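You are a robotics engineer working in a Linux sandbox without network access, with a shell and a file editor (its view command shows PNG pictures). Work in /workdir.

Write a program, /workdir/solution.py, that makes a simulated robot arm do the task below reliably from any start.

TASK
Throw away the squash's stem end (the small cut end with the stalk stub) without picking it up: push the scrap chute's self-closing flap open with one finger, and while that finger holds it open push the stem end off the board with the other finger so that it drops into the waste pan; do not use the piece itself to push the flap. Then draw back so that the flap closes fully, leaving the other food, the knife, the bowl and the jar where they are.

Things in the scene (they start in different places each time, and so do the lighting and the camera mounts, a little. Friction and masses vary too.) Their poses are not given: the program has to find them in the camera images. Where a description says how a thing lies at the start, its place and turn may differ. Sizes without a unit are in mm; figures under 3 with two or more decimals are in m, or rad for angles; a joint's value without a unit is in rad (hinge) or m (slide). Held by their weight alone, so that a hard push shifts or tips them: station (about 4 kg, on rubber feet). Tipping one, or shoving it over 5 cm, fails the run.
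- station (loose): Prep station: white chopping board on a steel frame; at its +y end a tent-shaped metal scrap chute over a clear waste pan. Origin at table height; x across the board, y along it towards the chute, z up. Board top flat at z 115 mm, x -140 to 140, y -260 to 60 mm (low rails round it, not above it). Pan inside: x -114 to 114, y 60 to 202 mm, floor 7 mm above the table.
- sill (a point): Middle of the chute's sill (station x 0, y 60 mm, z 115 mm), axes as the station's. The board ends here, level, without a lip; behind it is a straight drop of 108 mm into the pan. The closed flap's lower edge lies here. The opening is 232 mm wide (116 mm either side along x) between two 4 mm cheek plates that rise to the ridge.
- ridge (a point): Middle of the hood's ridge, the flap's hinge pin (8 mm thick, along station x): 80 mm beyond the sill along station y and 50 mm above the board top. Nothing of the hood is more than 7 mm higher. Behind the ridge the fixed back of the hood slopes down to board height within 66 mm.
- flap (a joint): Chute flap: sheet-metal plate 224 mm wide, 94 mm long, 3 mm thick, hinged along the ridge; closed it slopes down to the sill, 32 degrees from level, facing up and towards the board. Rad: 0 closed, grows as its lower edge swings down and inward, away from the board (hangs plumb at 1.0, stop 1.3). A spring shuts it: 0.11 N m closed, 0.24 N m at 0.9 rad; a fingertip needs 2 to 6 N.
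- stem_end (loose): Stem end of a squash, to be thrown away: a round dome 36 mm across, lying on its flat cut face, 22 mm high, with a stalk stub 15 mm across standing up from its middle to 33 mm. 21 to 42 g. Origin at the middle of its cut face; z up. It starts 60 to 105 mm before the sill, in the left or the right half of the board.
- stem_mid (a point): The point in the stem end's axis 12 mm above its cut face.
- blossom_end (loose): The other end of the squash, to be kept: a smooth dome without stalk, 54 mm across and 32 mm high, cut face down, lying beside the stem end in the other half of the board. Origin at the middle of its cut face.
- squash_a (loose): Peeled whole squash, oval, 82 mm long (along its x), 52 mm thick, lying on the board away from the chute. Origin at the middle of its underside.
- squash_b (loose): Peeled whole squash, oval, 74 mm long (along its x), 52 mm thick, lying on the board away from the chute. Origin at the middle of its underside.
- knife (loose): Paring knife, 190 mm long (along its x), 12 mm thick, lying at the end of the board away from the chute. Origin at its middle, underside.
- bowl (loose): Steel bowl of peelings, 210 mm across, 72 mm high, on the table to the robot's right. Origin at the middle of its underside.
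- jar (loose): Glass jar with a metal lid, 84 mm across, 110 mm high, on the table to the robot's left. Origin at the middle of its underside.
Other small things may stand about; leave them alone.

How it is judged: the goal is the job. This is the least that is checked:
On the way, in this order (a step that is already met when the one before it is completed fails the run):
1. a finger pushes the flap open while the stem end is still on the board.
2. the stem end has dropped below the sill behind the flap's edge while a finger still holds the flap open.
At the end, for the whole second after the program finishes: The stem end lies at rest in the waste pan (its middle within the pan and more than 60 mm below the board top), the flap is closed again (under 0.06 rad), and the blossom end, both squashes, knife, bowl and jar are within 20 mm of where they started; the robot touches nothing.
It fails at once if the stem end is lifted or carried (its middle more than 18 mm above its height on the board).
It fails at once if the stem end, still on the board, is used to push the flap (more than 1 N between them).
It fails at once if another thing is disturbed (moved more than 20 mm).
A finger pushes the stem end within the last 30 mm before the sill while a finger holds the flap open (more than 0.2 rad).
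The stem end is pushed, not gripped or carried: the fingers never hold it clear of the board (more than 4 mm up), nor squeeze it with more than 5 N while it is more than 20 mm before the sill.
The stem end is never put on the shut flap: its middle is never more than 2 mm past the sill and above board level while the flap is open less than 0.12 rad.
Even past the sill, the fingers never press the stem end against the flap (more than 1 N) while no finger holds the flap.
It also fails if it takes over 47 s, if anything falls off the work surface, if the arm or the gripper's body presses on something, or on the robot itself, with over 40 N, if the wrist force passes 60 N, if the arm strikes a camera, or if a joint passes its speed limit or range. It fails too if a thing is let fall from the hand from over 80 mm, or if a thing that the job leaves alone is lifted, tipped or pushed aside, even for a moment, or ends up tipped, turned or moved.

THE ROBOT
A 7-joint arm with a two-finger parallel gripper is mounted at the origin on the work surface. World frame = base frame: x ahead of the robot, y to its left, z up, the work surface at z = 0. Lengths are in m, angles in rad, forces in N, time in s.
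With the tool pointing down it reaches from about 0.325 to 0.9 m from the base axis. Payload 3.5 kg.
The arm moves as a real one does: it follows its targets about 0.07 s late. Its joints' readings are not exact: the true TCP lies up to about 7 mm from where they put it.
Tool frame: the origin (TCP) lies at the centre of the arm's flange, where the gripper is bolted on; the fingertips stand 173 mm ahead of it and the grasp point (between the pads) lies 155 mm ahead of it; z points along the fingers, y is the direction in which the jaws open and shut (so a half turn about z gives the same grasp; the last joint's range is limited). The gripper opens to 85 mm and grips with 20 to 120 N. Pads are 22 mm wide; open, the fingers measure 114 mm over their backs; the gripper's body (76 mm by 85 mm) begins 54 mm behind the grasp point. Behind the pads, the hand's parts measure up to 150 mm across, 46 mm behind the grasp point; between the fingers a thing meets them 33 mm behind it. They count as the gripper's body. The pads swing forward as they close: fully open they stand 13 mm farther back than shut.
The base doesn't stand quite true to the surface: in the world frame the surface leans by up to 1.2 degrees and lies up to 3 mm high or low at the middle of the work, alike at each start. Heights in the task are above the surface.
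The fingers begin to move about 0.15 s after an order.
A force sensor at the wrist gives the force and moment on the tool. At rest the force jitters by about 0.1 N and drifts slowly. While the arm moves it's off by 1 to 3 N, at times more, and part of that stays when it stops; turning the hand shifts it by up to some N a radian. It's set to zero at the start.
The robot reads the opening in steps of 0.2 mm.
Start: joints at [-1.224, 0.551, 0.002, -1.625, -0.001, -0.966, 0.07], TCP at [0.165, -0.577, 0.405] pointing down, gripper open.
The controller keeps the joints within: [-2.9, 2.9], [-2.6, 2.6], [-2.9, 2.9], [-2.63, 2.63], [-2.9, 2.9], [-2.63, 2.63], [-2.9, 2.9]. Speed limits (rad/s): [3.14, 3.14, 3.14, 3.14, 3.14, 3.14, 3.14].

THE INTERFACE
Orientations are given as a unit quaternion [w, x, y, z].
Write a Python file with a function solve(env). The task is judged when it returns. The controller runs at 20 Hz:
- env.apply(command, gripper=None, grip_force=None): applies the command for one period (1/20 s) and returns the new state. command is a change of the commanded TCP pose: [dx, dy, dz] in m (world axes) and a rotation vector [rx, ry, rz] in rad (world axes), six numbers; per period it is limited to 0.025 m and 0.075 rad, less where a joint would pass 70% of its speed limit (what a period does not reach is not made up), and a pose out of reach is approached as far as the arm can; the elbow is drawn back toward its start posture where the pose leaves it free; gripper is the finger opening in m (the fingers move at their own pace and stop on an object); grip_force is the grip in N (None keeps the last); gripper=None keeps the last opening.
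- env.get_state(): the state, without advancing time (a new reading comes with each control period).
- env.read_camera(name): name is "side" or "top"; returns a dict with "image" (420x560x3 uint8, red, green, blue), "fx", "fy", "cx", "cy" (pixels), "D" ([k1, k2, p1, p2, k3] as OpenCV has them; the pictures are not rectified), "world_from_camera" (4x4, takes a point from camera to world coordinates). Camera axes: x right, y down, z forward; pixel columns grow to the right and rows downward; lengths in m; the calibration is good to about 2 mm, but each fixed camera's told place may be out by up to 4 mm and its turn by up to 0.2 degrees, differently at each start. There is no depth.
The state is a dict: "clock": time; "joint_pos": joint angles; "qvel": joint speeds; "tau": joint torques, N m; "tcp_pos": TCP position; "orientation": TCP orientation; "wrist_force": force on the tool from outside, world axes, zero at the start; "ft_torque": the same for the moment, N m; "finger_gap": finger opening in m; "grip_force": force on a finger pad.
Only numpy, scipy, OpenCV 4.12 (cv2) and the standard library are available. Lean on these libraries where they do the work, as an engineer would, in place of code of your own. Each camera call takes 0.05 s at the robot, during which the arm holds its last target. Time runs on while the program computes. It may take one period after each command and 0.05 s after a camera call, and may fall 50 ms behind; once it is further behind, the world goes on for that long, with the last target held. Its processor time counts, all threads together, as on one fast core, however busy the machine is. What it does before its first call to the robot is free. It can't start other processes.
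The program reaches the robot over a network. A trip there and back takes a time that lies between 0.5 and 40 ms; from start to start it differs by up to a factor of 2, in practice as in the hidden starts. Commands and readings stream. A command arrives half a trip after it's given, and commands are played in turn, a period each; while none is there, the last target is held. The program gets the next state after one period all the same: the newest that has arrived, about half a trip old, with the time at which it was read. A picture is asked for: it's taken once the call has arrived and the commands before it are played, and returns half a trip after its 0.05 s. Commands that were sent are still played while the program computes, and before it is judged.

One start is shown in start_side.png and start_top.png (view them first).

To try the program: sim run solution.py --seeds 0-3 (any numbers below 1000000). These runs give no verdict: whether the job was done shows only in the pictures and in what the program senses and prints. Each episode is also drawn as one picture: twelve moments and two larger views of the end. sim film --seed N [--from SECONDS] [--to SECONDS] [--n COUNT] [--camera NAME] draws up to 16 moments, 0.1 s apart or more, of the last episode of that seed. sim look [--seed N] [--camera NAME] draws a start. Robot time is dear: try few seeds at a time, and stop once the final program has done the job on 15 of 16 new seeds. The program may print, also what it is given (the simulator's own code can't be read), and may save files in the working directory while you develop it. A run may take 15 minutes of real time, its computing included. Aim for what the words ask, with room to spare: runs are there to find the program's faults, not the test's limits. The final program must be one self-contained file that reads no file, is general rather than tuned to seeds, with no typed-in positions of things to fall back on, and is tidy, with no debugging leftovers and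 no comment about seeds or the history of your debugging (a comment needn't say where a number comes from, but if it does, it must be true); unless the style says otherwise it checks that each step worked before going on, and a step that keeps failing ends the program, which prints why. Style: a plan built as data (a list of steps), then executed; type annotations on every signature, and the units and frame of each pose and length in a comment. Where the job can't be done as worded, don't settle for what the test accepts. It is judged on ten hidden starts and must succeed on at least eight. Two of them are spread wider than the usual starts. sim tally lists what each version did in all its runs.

View /workdir/start_side.png

View /workdir/start_top.png

```bash
cd /workdir; ls -la; sim --help; sim run --help; sim look --help; sim film --help; nproc; python3 -c "import cv2,scipy,matplotlib"
```

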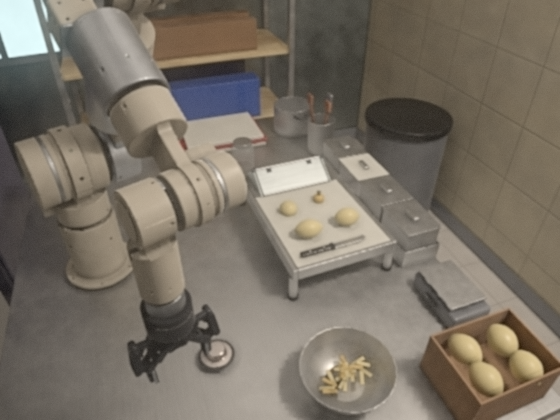

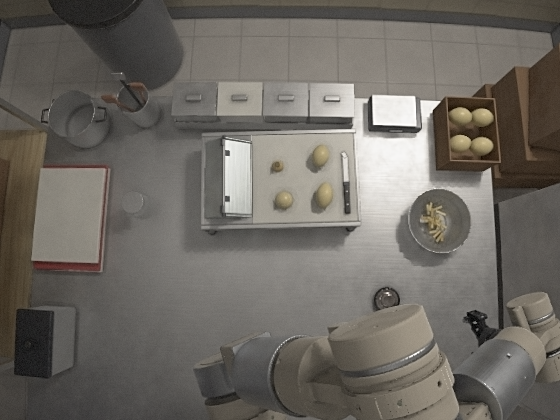

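```text
total 612
drwxr-xr-x  3 agent agent   4096 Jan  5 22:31 .
drwxr-xr-x 23 root  root    4096 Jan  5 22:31 ..
drwxr-xr-x  2 agent agent   4096 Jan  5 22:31 pics
-rw-r--r--  1 agent agent 298460 Jan  1  1970 start_side.png
-rw-r--r--  1 agent agent 313410 Jan  1  1970 start_top.png
usage: sim [-h] {run,look,film,tally} ...

positional arguments:
  {run,look,film,tally}

options:
  -h, --help            show this help message and exit
usage: sim run [-h] [--seeds SEEDS] [--film] program

positional arguments:
  program

options:
  -h, --help     show this help message and exit
  --seeds SEEDS
  --film
usage: sim look [-h] [--seed SEED] [--camera CAMERA]

options:
  -h, --help       show this help message and exit
  --seed SEED
  --camera CAMERA
usage: sim film [-h] [--seed SEED] [--from START] [--to STOP] [--n N]
                [--camera CAMERA]

options:
  -h, --help       show this help message and exit
  --seed SEED
  --from START
  --to STOP
  --n N
  --camera CAMERA
4
Traceback (most recent call last):
  File "<string>", line 1, in <module>
    import cv2,scipy,matplotlib
ModuleNotFoundError: No module named 'matplotlib'
```

```bash
cd /workdir; mkdir -p data; cat > grab.py <<'E'
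import numpy as np, pickle, os, time
def solve(env):
    s=env.get_state()
    d={n:[env.read_camera(n) for _ in range(4)] for n in ("side","top")}
    d['state']=s
    k=abs(hash(d['top'][0]['world_from_camera'].tobytes() if hasattr(d['top'][0]['world_from_camera'],'tobytes') else str(d['top'][0]['world_from_camera'])))%100000
    pickle.dump(d,open(f'data/g{k}.pkl','wb'))
    print(k,s)
    for n in ("side","top"): print({a:b for a,b in d[n][0].items() if a!='image'})
E
time sim run grab.py --seeds 0-5; ls data pics
```

```text
seed 0: ran (1.83 s)
  peaks (forces smoothed over 0.04 s; joint_speed as a share of its limit): {'wrist_N': 0.31, 'joint_speed': 0.0}
  printed:
    4574 {'clock': 0.0, 'joint_pos': array([-1.22402377e+00,  5.60160243e-01,  3.29361250e-03, -1.62999305e+00,
            7.73070652e-05, -9.65576604e-01,  7.03038493e-02]), 'qvel': array([-0.00275047, -0.00282168, -0.00241068,  0.00098798, -0.00094159,
            0.00097555,  0.0002577 ]), 'tau': array([-8.96224673e-01, -6.60591385e+01, -5.87107780e+00,  1.70703809e+01,
           -1.23898032e+00, -9.17515473e-02,  2.12524351e-02]), 'tcp_pos': array([ 0.16554172, -0.57512904,  0.39754211]), 'orientation': array([-0.00460775,  0.79871205, -0.60167125, -0.0054349 ]), 'wrist_force': array([0., 0., 0.]), 'ft_torque': array([-0.00158176, -0.00102314, -0.00237922]), 'grip_force': 0.0, 'finger_gap': 0.08542799999999999}
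    {'fx': 430.1857759702911, 'fy': 430.1857759702911, 'cx': 281.24270713686906, 'cy': 206.30037824975315, 'D': array([-0.06951019,  0.        ,  0.        ,  0.        ,  0.        ]), 'world_from_camera': array([[ 0.9399902 , -0.213934  ,  0.26580195,  0.19175357],
           [-0.34117402, -0.57944979,  0.74016095, -1.02702112],
           [-0.00432671, -0.78642875, -0.61766585,  0.90349358],
           [ 0.        ,  0.        ,  0.        ,  1.        ]])}
    {'fx': 384.4818865690798, 'fy': 384.4818865690798, 'cx': 281.4523478446615, 'cy': 211.19024426358504, 'D': array([-0.10919983,  0.        ,  0.        ,  0.        ,  0.        ]), 'world_from_camera': array([[ 0.01242558, -0.98642205,  0.16375941,  0.33819494],
           [-0.99989271, -0.01098694,  0.00968795, -0.09229297],
           [-0.0077572 , -0.16386222, -0.98645274,  1.25652866],
           [ 0.        ,  0.        ,  0.        ,  1.        ]])}
seed 1: ran (1.85 s)
  peaks (forces smoothed over 0.04 s; joint_speed as a share of its limit): {'wrist_N': 0.31, 'joint_speed': 0.0}
  printed:
    19934 {'clock': 0.0, 'joint_pos': array([-1.22402162e+00,  5.60162219e-01,  3.29060506e-03, -1.62999520e+00,
            7.79162521e-05, -9.65570900e-01,  7.02995868e-02]), 'qvel': array([-0.0026554 , -0.00258022, -0.00117026,  0.00155043, -0.00085998,
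            0.00048205,  0.00044396]), 'tau': array([-8.93142246e-01, -6.60362023e+01, -5.86005154e+00,  1.70976839e+01,
           -1.21854906e+00, -8.29424455e-02,  2.08933161e-02]), 'tcp_pos': array([ 0.16554161, -0.57512894,  0.39754046]), 'orientation': array([-0.00460688,  0.79871311, -0.60166986, -0.00543452]), 'wrist_force': array([0., 0., 0.]), 'ft_torque': array([ 0.00234784, -0.00537176,  0.00158929]), 'grip_force': 0.0, 'finger_gap': 0.08542799999999999}
    {'fx': 430.1857759702911, 'fy': 430.1857759702911, 'cx': 281.24270713686906, 'cy': 206.30037824975315, 'D': array([-0.06951019,  0.        ,  0.        ,  0.        ,  0.        ]), 'world_from_camera': array([[ 9.52121961e-01, -1.85963675e-01,  2.42654659e-01,
             2.08217084e-01],
           [-3.05716840e-01, -5.81735082e-01,  7.53738355e-01,
            -1.02934208e+00],
           [ 9.92773308e-04, -7.91834456e-01, -6.10734974e-01,
             8.99211667e-01],
           [ 0.00000000e+00,  0.00000000e+00,  0.00000000e+00,
             1.00000000e+00]])}
    {'fx': 384.4818865690798, 'fy': 384.4818865690798, 'cx': 281.4523478446615, 'cy': 211.19024426358504, 'D': array([-0.10919983,  0.        ,  0.        ,  0.        ,  0.        ]), 'world_from_camera': array([[ 0.01387195, -0.98562236,  0.16839278,  0.3401834 ],
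           [-0.99971252, -0.01696501, -0.01694326, -0.07223477],
           [ 0.01955644, -0.16810933, -0.98557435,  1.24018932],
           [ 0.        ,  0.        ,  0.        ,  1.        ]])}
seed 2: ran (1.91 s)
  peaks (forces smoothed over 0.04 s; joint_speed as a share of its limit): {'wrist_N': 0.31, 'joint_speed': 0.0}
  printed:
    45978 {'clock': 0.0, 'joint_pos': array([-1.22401871e+00,  5.60162293e-01,  3.29199204e-03, -1.62999325e+00,
            7.55700235e-05, -9.65569170e-01,  7.03010239e-02]), 'qvel': array([-0.00169502, -0.00232082, -0.00148261,  0.000514  , -0.00094024,
            0.00015031,  0.00024299]), 'tau': array([-8.96638451e-01, -6.60572552e+01, -5.89433148e+00,  1.70701308e+01,
           -1.23269671e+00, -9.01949011e-02, -3.55667483e-03]), 'tcp_pos': array([ 0.16554406, -0.57512958,  0.39754103]), 'orientation': array([-0.00460539,  0.79871432, -0.60166827, -0.00543334]), 'wrist_force': array([0., 0., 0.]), 'ft_torque': array([ 0.0005913 ,  0.00308483, -0.00168011]), 'grip_force': 0.0, 'finger_gap': 0.08542799999999999}
    {'fx': 430.1857759702911, 'fy': 430.1857759702911, 'cx': 281.24270713686906, 'cy': 206.30037824975315, 'D': array([-0.06951019,  0.        ,  0.        ,  0.        ,  0.        ]), 'world_from_camera': array([[ 0.94934536, -0.16890404,  0.26498077,  0.19258981],
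           [-0.31308718, -0.5804154 ,  0.75172759, -1.0197287 ],
           [ 0.0268291 , -0.79661119, -0.60389636,  0.90691345],
           [ 0.        ,  0.        ,  0.        ,  1.        ]])}
    {'fx': 384.4818865690798, 'fy': 384.4818865690798, 'cx': 281.4523478446615, 'cy': 211.19024426358504, 'D': array([-0.10919983,  0.        ,  0.        ,  0.        ,  0.        ]), 'world_from_camera': array([[ 0.00296526, -0.98685231,  0.16159741,  0.33625967],
           [-0.99925287,  0.003303  ,  0.03850694, -0.09992761],
           [-0.03853441, -0.16159086, -0.98610521,  1.23893255],
           [ 0.        ,  0.        ,  0.        ,  1.        ]])}
seed 3: ran (1.84 s)
  peaks (forces smoothed over 0.04 s; joint_speed as a share of its limit): {'wrist_N': 0.31, 'joint_speed': 0.0}
  printed:
    39049 {'clock': 0.0, 'joint_pos': array([-1.22402081e+00,  5.60161905e-01,  3.28983813e-03, -1.62999350e+00,
            8.08186825e-05, -9.65572036e-01,  7.03017040e-02]), 'qvel': array([-0.0020344 , -0.0021925 , -0.00200054,  0.00066537, -0.00125523,
           -0.00040705,  0.0001582 ]), 'tau': array([-8.73352245e-01, -6.60474606e+01, -5.88235675e+00,  1.70491842e+01,
           -1.23329301e+00, -7.68821640e-02,  2.56801959e-02]), 'tcp_pos': array([ 0.16554219, -0.57512903,  0.3975411 ]), 'orientation': array([-0.00460746,  0.79871202, -0.60167131, -0.00543362]), 'wrist_force': array([0., 0., 0.]), 'ft_torque': array([-0.00156259, -0.00217228, -0.0033218 ]), 'grip_force': 0.0, 'finger_gap': 0.08542799999999999}
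    {'fx': 430.1857759702911, 'fy': 430.1857759702911, 'cx': 281.24270713686906, 'cy': 206.30037824975315, 'D': array([-0.06951019,  0.        ,  0.        ,  0.        ,  0.        ]), 'world_from_camera': array([[ 0.95548853, -0.1679214 ,  0.24257798,  0.20929122],
           [-0.29449347, -0.5923341 ,  0.74994261, -1.0183638 ],
           [ 0.01775579, -0.78799919, -0.61542019,  0.8955838 ],
           [ 0.        ,  0.        ,  0.        ,  1.        ]])}
    {'fx': 384.4818865690798, 'fy': 384.4818865690798, 'cx': 281.4523478446615, 'cy': 211.19024426358504, 'D': array([-0.10919983,  0.        ,  0.        ,  0.        ,  0.        ]), 'world_from_camera': array([[ 0.01487375, -0.9922744 ,  0.12316775,  0.36508127],
           [-0.99979387, -0.01305657,  0.01554782, -0.10384659],
           [-0.01381956, -0.12337362, -0.99226406,  1.27250685],
           [ 0.        ,  0.        ,  0.        ,  1.        ]])}
seed 4: ran (1.9 s)
  peaks (forces smoothed over 0.04 s; joint_speed as a share of its limit): {'wrist_N': 0.31, 'joint_speed': 0.0}
  printed:
    44507 {'clock': 0.0, 'joint_pos': array([-1.22402111e+00,  5.60162310e-01,  3.29138308e-03, -1.62999177e+00,
            7.83660986e-05, -9.65572183e-01,  7.02970242e-02]), 'qvel': array([-0.00228829, -0.00284113, -0.00217072,  0.00114132, -0.00100587,
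           -0.0001417 ,  0.00015652]), 'tau': array([-8.88407403e-01, -6.60758175e+01, -5.89073838e+00,  1.70743370e+01,
           -1.24372696e+00, -5.99998809e-02, -9.11296265e-03]), 'tcp_pos': array([ 0.16554273, -0.57512986,  0.3975414 ]), 'orientation': array([-0.00460665,  0.79871416, -0.60166848, -0.00543344]), 'wrist_force': array([0., 0., 0.]), 'ft_torque': array([ 0.00616997, -0.00443153,  0.00662584]), 'grip_force': 0.0, 'finger_gap': 0.08542799999999999}
    {'fx': 430.1857759702911, 'fy': 430.1857759702911, 'cx': 281.24270713686906, 'cy': 206.30037824975315, 'D': array([-0.06951019,  0.        ,  0.        ,  0.        ,  0.        ]), 'world_from_camera': array([[ 0.93146396, -0.23176931,  0.2804601 ,  0.18486569],
           [-0.36372644, -0.57447939,  0.73326428, -1.01715464],
           [-0.00882961, -0.78502001, -0.61940748,  0.8971416 ],
           [ 0.        ,  0.        ,  0.        ,  1.        ]])}
    {'fx': 384.4818865690798, 'fy': 384.4818865690798, 'cx': 281.4523478446615, 'cy': 211.19024426358504, 'D': array([-0.10919983,  0.        ,  0.        ,  0.        ,  0.        ]), 'world_from_camera': array([[-0.02568842, -0.98623179,  0.16336146,  0.35623016],
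           [-0.99959057,  0.02740109,  0.00823892, -0.1013254 ],
           [-0.01260177, -0.16308293, -0.98653188,  1.26475942],
           [ 0.        ,  0.        ,  0.        ,  1.        ]])}
seed 5: ran (1.87 s)
  peaks (forces smoothed over 0.04 s; joint_speed as a share of its limit): {'wrist_N': 0.31, 'joint_speed': 0.0}
  printed:
    67787 {'clock': 0.0, 'joint_pos': array([-1.22402064e+00,  5.60160023e-01,  3.29082234e-03, -1.62999679e+00,
            7.87757616e-05, -9.65574893e-01,  7.02963710e-02]), 'qvel': array([-0.00241921, -0.00312873, -0.00167453,  0.00097785, -0.00096865,
           -0.00083146, -0.00022043]), 'tau': array([-8.78840778e-01, -6.60813883e+01, -5.86971700e+00,  1.70386268e+01,
           -1.24786585e+00, -9.58910653e-02,  3.06123452e-02]), 'tcp_pos': array([ 0.1655419 , -0.57512738,  0.39754121]), 'orientation': array([-0.00460815,  0.79871426, -0.6016683 , -0.00543572]), 'wrist_force': array([0., 0., 0.]), 'ft_torque': array([-0.00052143,  0.00139571,  0.00223734]), 'grip_force': 0.0, 'finger_gap': 0.08542799999999999}
    {'fx': 430.1857759702911, 'fy': 430.1857759702911, 'cx': 281.24270713686906, 'cy': 206.30037824975315, 'D': array([-0.06951019,  0.        ,  0.        ,  0.        ,  0.        ]), 'world_from_camera': array([[ 0.95023756, -0.1943943 ,  0.24343262,  0.19910154],
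           [-0.31148187, -0.57968537,  0.75295678, -1.02973423],
           [-0.00525617, -0.79131266, -0.61138911,  0.91630082],
           [ 0.        ,  0.        ,  0.        ,  1.        ]])}
    {'fx': 384.4818865690798, 'fy': 384.4818865690798, 'cx': 281.4523478446615, 'cy': 211.19024426358504, 'D': array([-0.10919983,  0.        ,  0.        ,  0.        ,  0.        ]), 'world_from_camera': array([[-0.00555522, -0.98805929,  0.15397397,  0.34268479],
           [-0.99998101,  0.00590004,  0.00178258, -0.0927939 ],
           [-0.00266975, -0.15396114, -0.9880733 ,  1.27180001],
           [ 0.        ,  0.        ,  0.        ,  1.        ]])}
6 run
data:
g19934.pkl
g39049.pkl
g44507.pkl
g4574.pkl
g45978.pkl
g67787.pkl

pics:

real	0m7.361s
user	0m0.018s
sys	0m0.004s
```

```bash
cd /workdir; i=0; for k in 4574 19934 45978 39049 44507 67787; do mv data/g$k.pkl data/s$i.pkl; i=$((i+1)); done
cat > v.py <<'E'
import pickle,cv2,numpy as np
for n,(x0,x1,y0,y1) in dict(top=(170,390,100,260),side=(210,430,140,300)).items():
    T=[]
    for i in range(6):
        d=pickle.load(open(f'data/s{i}.pkl','rb'))
        im=np.mean([c['image'] for c in d[n]],0).astype(np.uint8)[y0:y1,x0:x1,::-1]
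        T.append(cv2.resize(im,None,fx=3.5,fy=3.5,interpolation=cv2.INTER_CUBIC))
    cv2.imwrite(f'{n}.png',np.vstack([np.hstack(T[i:i+2]) for i in (0,2,4)]))
E
python3 v.py
```

View /workdir/top.png

View /workdir/side.png

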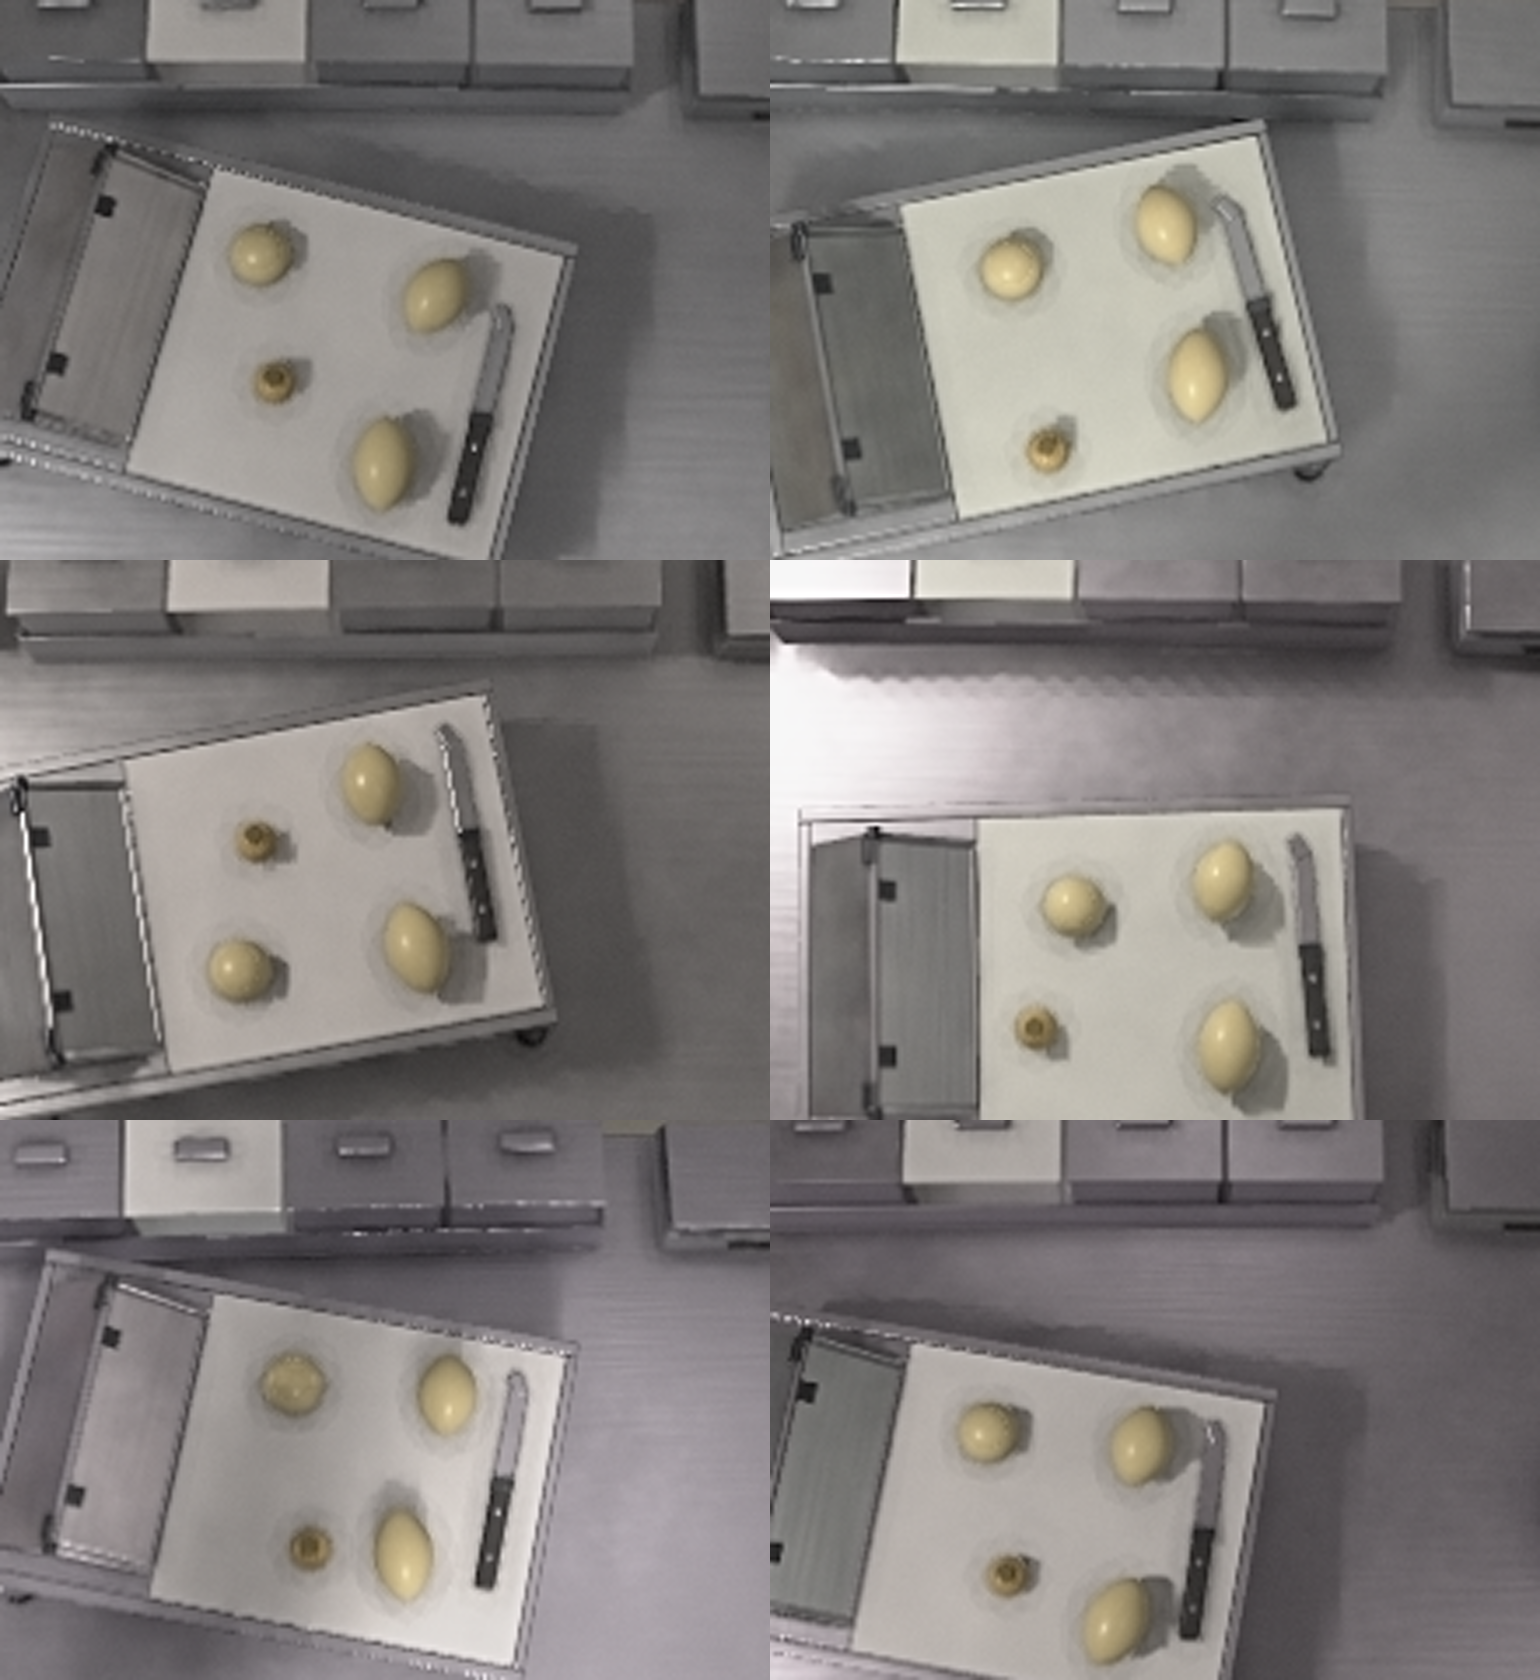

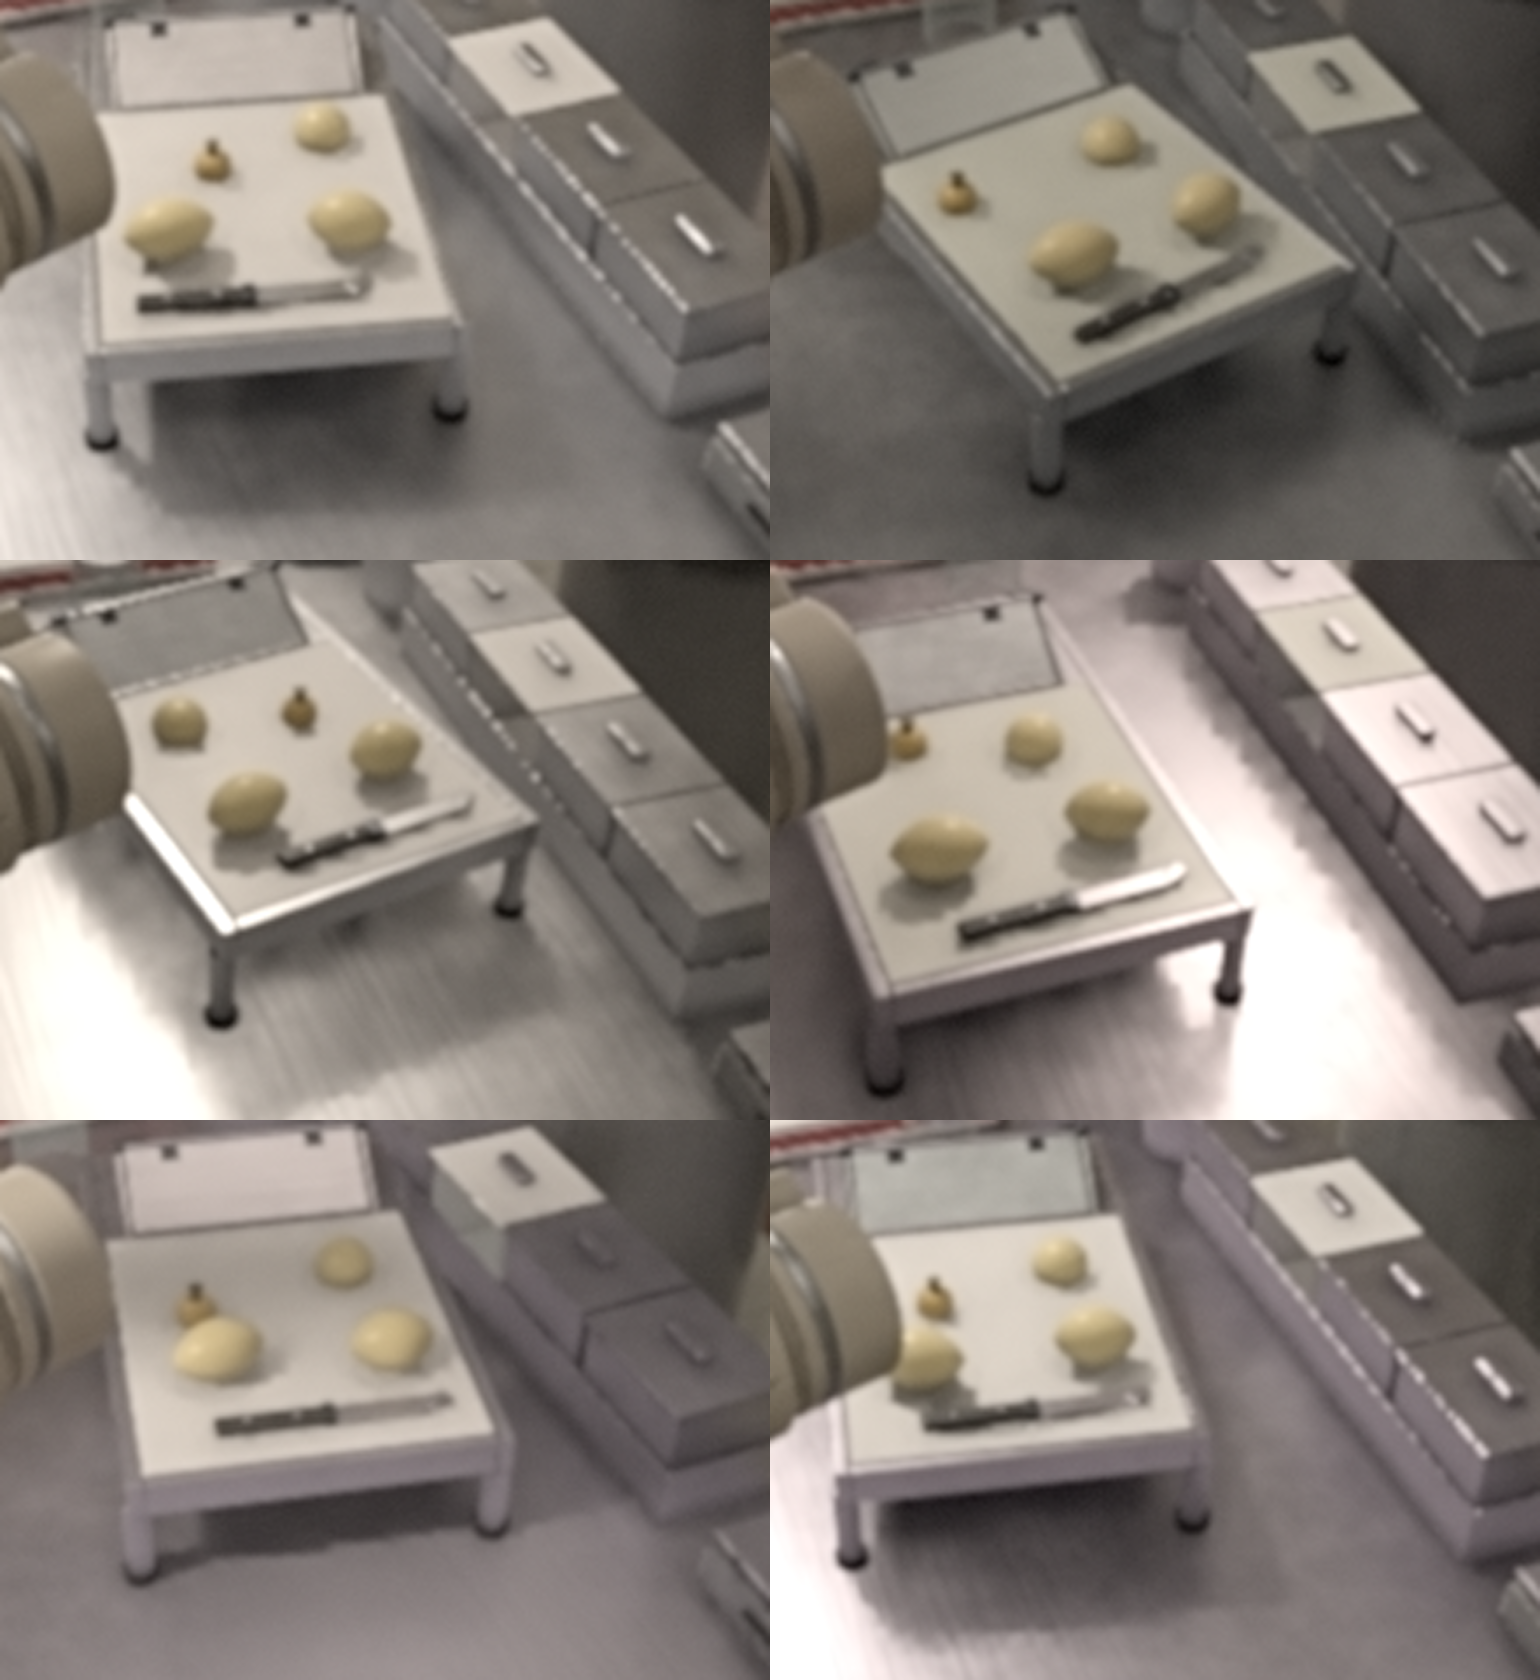

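```bash
cd /workdir; cat > geo.py <<'E'
import numpy as np
# planar model, mm, sill at origin; finger-back outline relative to leading pad's inner tip (out, up)
back=np.array([(8,0),(9,20),(30,46),(32.3,51),(31,57)])
back=np.vstack([np.linspace(a,b,20) for a,b in zip(back[:-1],back[1:])])
def f(yt,h,g,th):
    t=np.radians(th);u=np.array([np.cos(t),np.sin(t)]);w=np.array([-np.sin(t),np.cos(t)])
    p=np.array([yt,h+8*np.sin(t)])+g*u
    P=p+back[:,:1]*u+back[:,1:]*w
    d=np.array([80,50])-P; r=np.hypot(*d.T)
    a=np.arctan2(d[:,1],d[:,0])+1.5/r-0.5586
    return P[0].round(1),round(a.max(),2),a.argmax(),round(r.min()-4,1),round(80-94*np.cos(.5586+a.max())-1.5)
if __name__=="__main__":
  for yt in(-48,-30,-18,-5,10,30,45):
    for th in (0,4,8,12,16,20,25,30,35):
        ok=[g for g in range(10,86) if all(f(yt,4,k,th)[3]>=8 for k in range(10,g+1))]
        if ok: print(yt,th,ok[-1],f(yt,4,ok[-1],th))
E
python3 geo.py
cat > perc.py <<'E'
import cv2, numpy as np
from scipy import ndimage, optimize
BOARD_Z=.115; HW=.140; BL=.320
def sample(cam,pts):
    T=np.linalg.inv(cam['world_from_camera'])
    K=np.array([[cam['fx'],0,cam['cx']],[0,cam['fy'],cam['cy']],[0,0,1]])
def plan_view(cam,frame,lo,size,res):
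    K=np.array([[cam['fx'],0,cam['cx']],[0,cam['fy'],cam['cy']],[0,0,1]])
    T=np.linalg.inv(cam['world_from_camera'])@frame
    H=T[:3,[0,1,3]]@np.array([[res,0,lo[0]],[0,res,lo[1]],[0,0,1]])
    mx,my=cv2.initUndistortRectifyMap(K,cam['D'],np.linalg.inv(H),np.eye(3),(round(size[0]/res)+1,round(size[1]/res)+1),cv2.CV_32FC1)
    return cv2.remap(cam['image'],mx,my,cv2.INTER_CUBIC,borderMode=cv2.BORDER_REPLICATE)
def fr(x,y,a,z=BOARD_Z):
    T=np.eye(4);T[:2,:2]=[[np.cos(a),-np.sin(a)],[np.sin(a),np.cos(a)]];T[:3,3]=x,y,z;return T
def coarse(cam):
    g=dict(cam,image=np.log(cv2.GaussianBlur(cam['image'].mean(2),(0,0),.6)+10))
    res=.004;nx=round(HW/res);ny=round(BL/2/res);best=[]
    for a in np.radians(np.arange(-90,90,1.5)):
        F=fr(.6,0,a);v=plan_view(g,F,(-.5,-.5),(1,1),res)
        gy,gx=np.gradient(v)
        e=lambda d,k:cv2.blur(np.clip(d,0,.05),k)
        s=np.roll(e(gx,(1,2*ny+1)),nx,1)+np.roll(e(-gx,(1,2*ny+1)),-nx,1)+np.roll(e(gy,(2*nx+1,1)),ny,0)+np.roll(e(-gy,(2*nx+1,1)),-ny,0)
        _,m,_,(c,r)=cv2.minMaxLoc(s)
        best.append((m/.2,*(F@[c*res-.5,r*res-.5,0,1])[:2],a))
    return max(best)
if __name__=="__main__":
    import pickle,time
    T=[]
    for i in range(6):
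        d=pickle.load(open(f'data/s{i}.pkl','rb'));cam=dict(d['top'][0],image=np.mean([c['image'] for c in d['top']],0).astype(np.float32))
        t=time.time();b=coarse(cam);print(np.round(b,4),time.time()-t)
        v=np.clip(plan_view(cam,fr(*b[1:]),(-.18,-.2),(.36,.54),.0007),0,255).astype(np.uint8)[:,:,::-1].copy()
        for x in(-.14,.14):
            for y in (-.16,0,.16): cv2.circle(v,(round((x+.18)/.0007),round((y+.2)/.0007)),2,(0,0,255),-1)
        T.append(v[::-1])
    cv2.imwrite('top.png',np.vstack([np.hstack(T[:3]),np.hstack(T[3:])]))
E
python3 perc.py; sim look --seed 7; sim look --seed 7 --camera foo
```

View /workdir/top.png

```text
-48 0 84 (array([44.,  4.]), np.float64(0.37), np.int64(0), np.float64(8.7), 22)
-48 4 85 (array([44.8, 11. ]), np.float64(0.31), np.int64(0), np.float64(14.5), 17)
-48 8 85 (array([44.1, 18.1]), np.float64(0.2), np.int64(0), np.float64(22.2), 10)
-48 12 85 (array([43., 25.]), np.float64(0.07), np.int64(0), np.float64(29.5), 2)
-48 16 85 (array([41.4, 31.8]), np.float64(-0.08), np.int64(0), np.float64(36.3), -5)
-48 20 85 (array([39.4, 38.5]), np.float64(-0.25), np.int64(0), np.float64(38.2), -11)
-48 25 85 (array([36.3, 46.7]), np.float64(-0.45), np.int64(0), np.float64(39.8), -15)
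-48 30 85 (array([32.5, 54.5]), np.float64(-0.62), np.int64(0), np.float64(43.7), -15)
-48 35 85 (array([28.2, 61.9]), np.float64(-0.76), np.int64(0), np.float64(49.2), -14)
-30 0 66 (array([44.,  4.]), np.float64(0.37), np.int64(0), np.float64(8.7), 22)
-30 4 74 (array([51.8, 10.3]), np.float64(0.43), np.int64(0), np.float64(8.2), 26)
-30 8 83 (array([60.1, 17.8]), np.float64(0.5), np.int64(0), np.float64(8.3), 32)
-30 12 85 (array([61., 25.]), np.float64(0.41), np.int64(0), np.float64(13.4), 25)
-30 16 85 (array([59.4, 31.8]), np.float64(0.22), np.int64(0), np.float64(19.7), 11)
-30 20 85 (array([57.4, 38.5]), np.float64(-0.03), np.int64(0), np.float64(21.0), -3)
-30 25 85 (array([54.3, 46.7]), np.float64(-0.37), np.int64(0), np.float64(21.9), -14)
-30 30 85 (array([50.5, 54.5]), np.float64(-0.66), np.int64(0), np.float64(25.8), -15)
-30 35 85 (array([46.2, 61.9]), np.float64(-0.86), np.int64(0), np.float64(31.9), -11)
-18 0 54 (array([44.,  4.]), np.float64(0.37), np.int64(0), np.float64(8.7), 22)
-18 4 61 (array([50.8,  9.4]), np.float64(0.42), np.int64(0), np.float64(8.4), 26)
-18 8 70 (array([59.2, 16. ]), np.float64(0.5), np.int64(0), np.float64(8.1), 33)
-18 12 78 (array([66.1, 23.5]), np.float64(0.58), np.int64(0), np.float64(8.2), 39)
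-18 16 85 (array([71.4, 31.8]), np.float64(0.64), np.int64(0), np.float64(8.5), 45)
-18 20 85 (array([69.4, 38.5]), np.float64(0.36), np.int64(0), np.float64(9.5), 22)
-18 25 85 (array([66.3, 46.7]), np.float64(-0.22), np.int64(0), np.float64(10.1), -10)
-18 30 85 (array([62.5, 54.5]), np.float64(-0.73), np.int64(0), np.float64(14.0), -14)
-18 35 85 (array([58.2, 61.9]), np.float64(-1.0), np.int64(0), np.float64(20.9), -7)
-5 0 41 (array([44.,  4.]), np.float64(0.37), np.int64(0), np.float64(8.7), 22)
-5 4 47 (array([49.9,  8.4]), np.float64(0.41), np.int64(0), np.float64(8.8), 26)
-5 8 55 (array([57.4, 13.9]), np.float64(0.49), np.int64(0), np.float64(8.6), 31)
-5 12 63 (array([64.4, 20.4]), np.float64(0.57), np.int64(0), np.float64(8.3), 39)
-5 16 70 (array([70. , 27.7]), np.float64(0.65), np.int64(0), np.float64(8.3), 45)
-5 20 74 (array([72.1, 34.8]), np.float64(0.62), np.int64(0), np.float64(8.1), 42)
-5 25 74 (array([69.3, 42. ]), np.float64(0.19), np.int64(0), np.float64(8.9), 10)
-5 30 76 (array([67.7, 50. ]), np.float64(-0.44), np.int64(0), np.float64(8.3), -15)
-5 35 85 (array([71.2, 61.9]), np.float64(-1.39), np.int64(0), np.float64(10.8), 15)
10 0 26 (array([44.,  4.]), np.float64(0.37), np.int64(0), np.float64(8.7), 22)
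10 4 32 (array([49.9,  7.3]), np.float64(0.43), np.int64(0), np.float64(8.3), 27)
10 8 39 (array([56.5, 11.7]), np.float64(0.5), np.int64(0), np.float64(8.2), 32)
10 12 46 (array([62.8, 16.9]), np.float64(0.57), np.int64(0), np.float64(8.1), 39)
10 16 52 (array([67.7, 22.7]), np.float64(0.64), np.int64(0), np.float64(8.5), 44)
10 20 58 (array([72. , 29.3]), np.float64(0.71), np.int64(0), np.float64(8.6), 51)
10 25 61 (array([72.5, 36.5]), np.float64(0.6), np.int64(0), np.float64(8.0), 41)
10 30 61 (array([69.8, 42.5]), np.float64(0.19), np.int64(0), np.float64(8.5), 10)
10 35 62 (array([67.3, 48.7]), np.float64(-0.34), np.int64(0), np.float64(8.7), -13)
30 4 11 (array([49. ,  5.9]), np.float64(0.43), np.int64(0), np.float64(8.7), 27)
30 8 17 (array([54.8,  8.6]), np.float64(0.5), np.int64(0), np.float64(8.2), 32)
30 12 23 (array([60.3, 12.1]), np.float64(0.57), np.int64(0), np.float64(8.2), 38)
30 16 29 (array([65.6, 16.4]), np.float64(0.65), np.int64(0), np.float64(8.0), 45)
30 20 34 (array([69.5, 21.1]), np.float64(0.71), np.int64(0), np.float64(8.4), 51)
30 25 41 (array([74.4, 28.1]), np.float64(0.83), np.int64(0), np.float64(8.0), 61)
30 30 43 (array([74.2, 33.5]), np.float64(0.76), np.int64(0), np.float64(8.7), 55)
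30 35 44 (array([72.6, 38.4]), np.float64(0.55), np.int64(0), np.float64(8.4), 37)
45 16 11 (array([63.3, 11.4]), np.float64(0.64), np.int64(0), np.float64(8.2), 44)
45 20 16 (array([67.6, 14.9]), np.float64(0.71), np.int64(0), np.float64(8.2), 51)
45 25 22 (array([72.2, 20.1]), np.float64(0.81), np.int64(0), np.float64(8.2), 59)
45 30 27 (array([75.3, 25.5]), np.float64(0.88), np.int64(0), np.float64(8.6), 66)
45 35 31 (array([76.9, 31. ]), np.float64(0.93), np.int64(0), np.float64(8.7), 71)
[ 0.9902  0.5529 -0.0422 -0.2356] 0.15532374382019043
[ 0.9786  0.5908 -0.0475  0.2356] 0.15072059631347656
[ 0.9901  0.5843 -0.0029  0.1833] 0.1492612361907959
[ 0.9934  0.4925 -0.0897  0.0524] 0.148162841796875
[ 0.9868  0.578  -0.0649 -0.2094] 0.14332866668701172
[ 0.9906  0.5098 -0.0036 -0.1833] 0.15763020515441895
picture: /workdir/pics/look_1.png
refused: cameras: side, top
```

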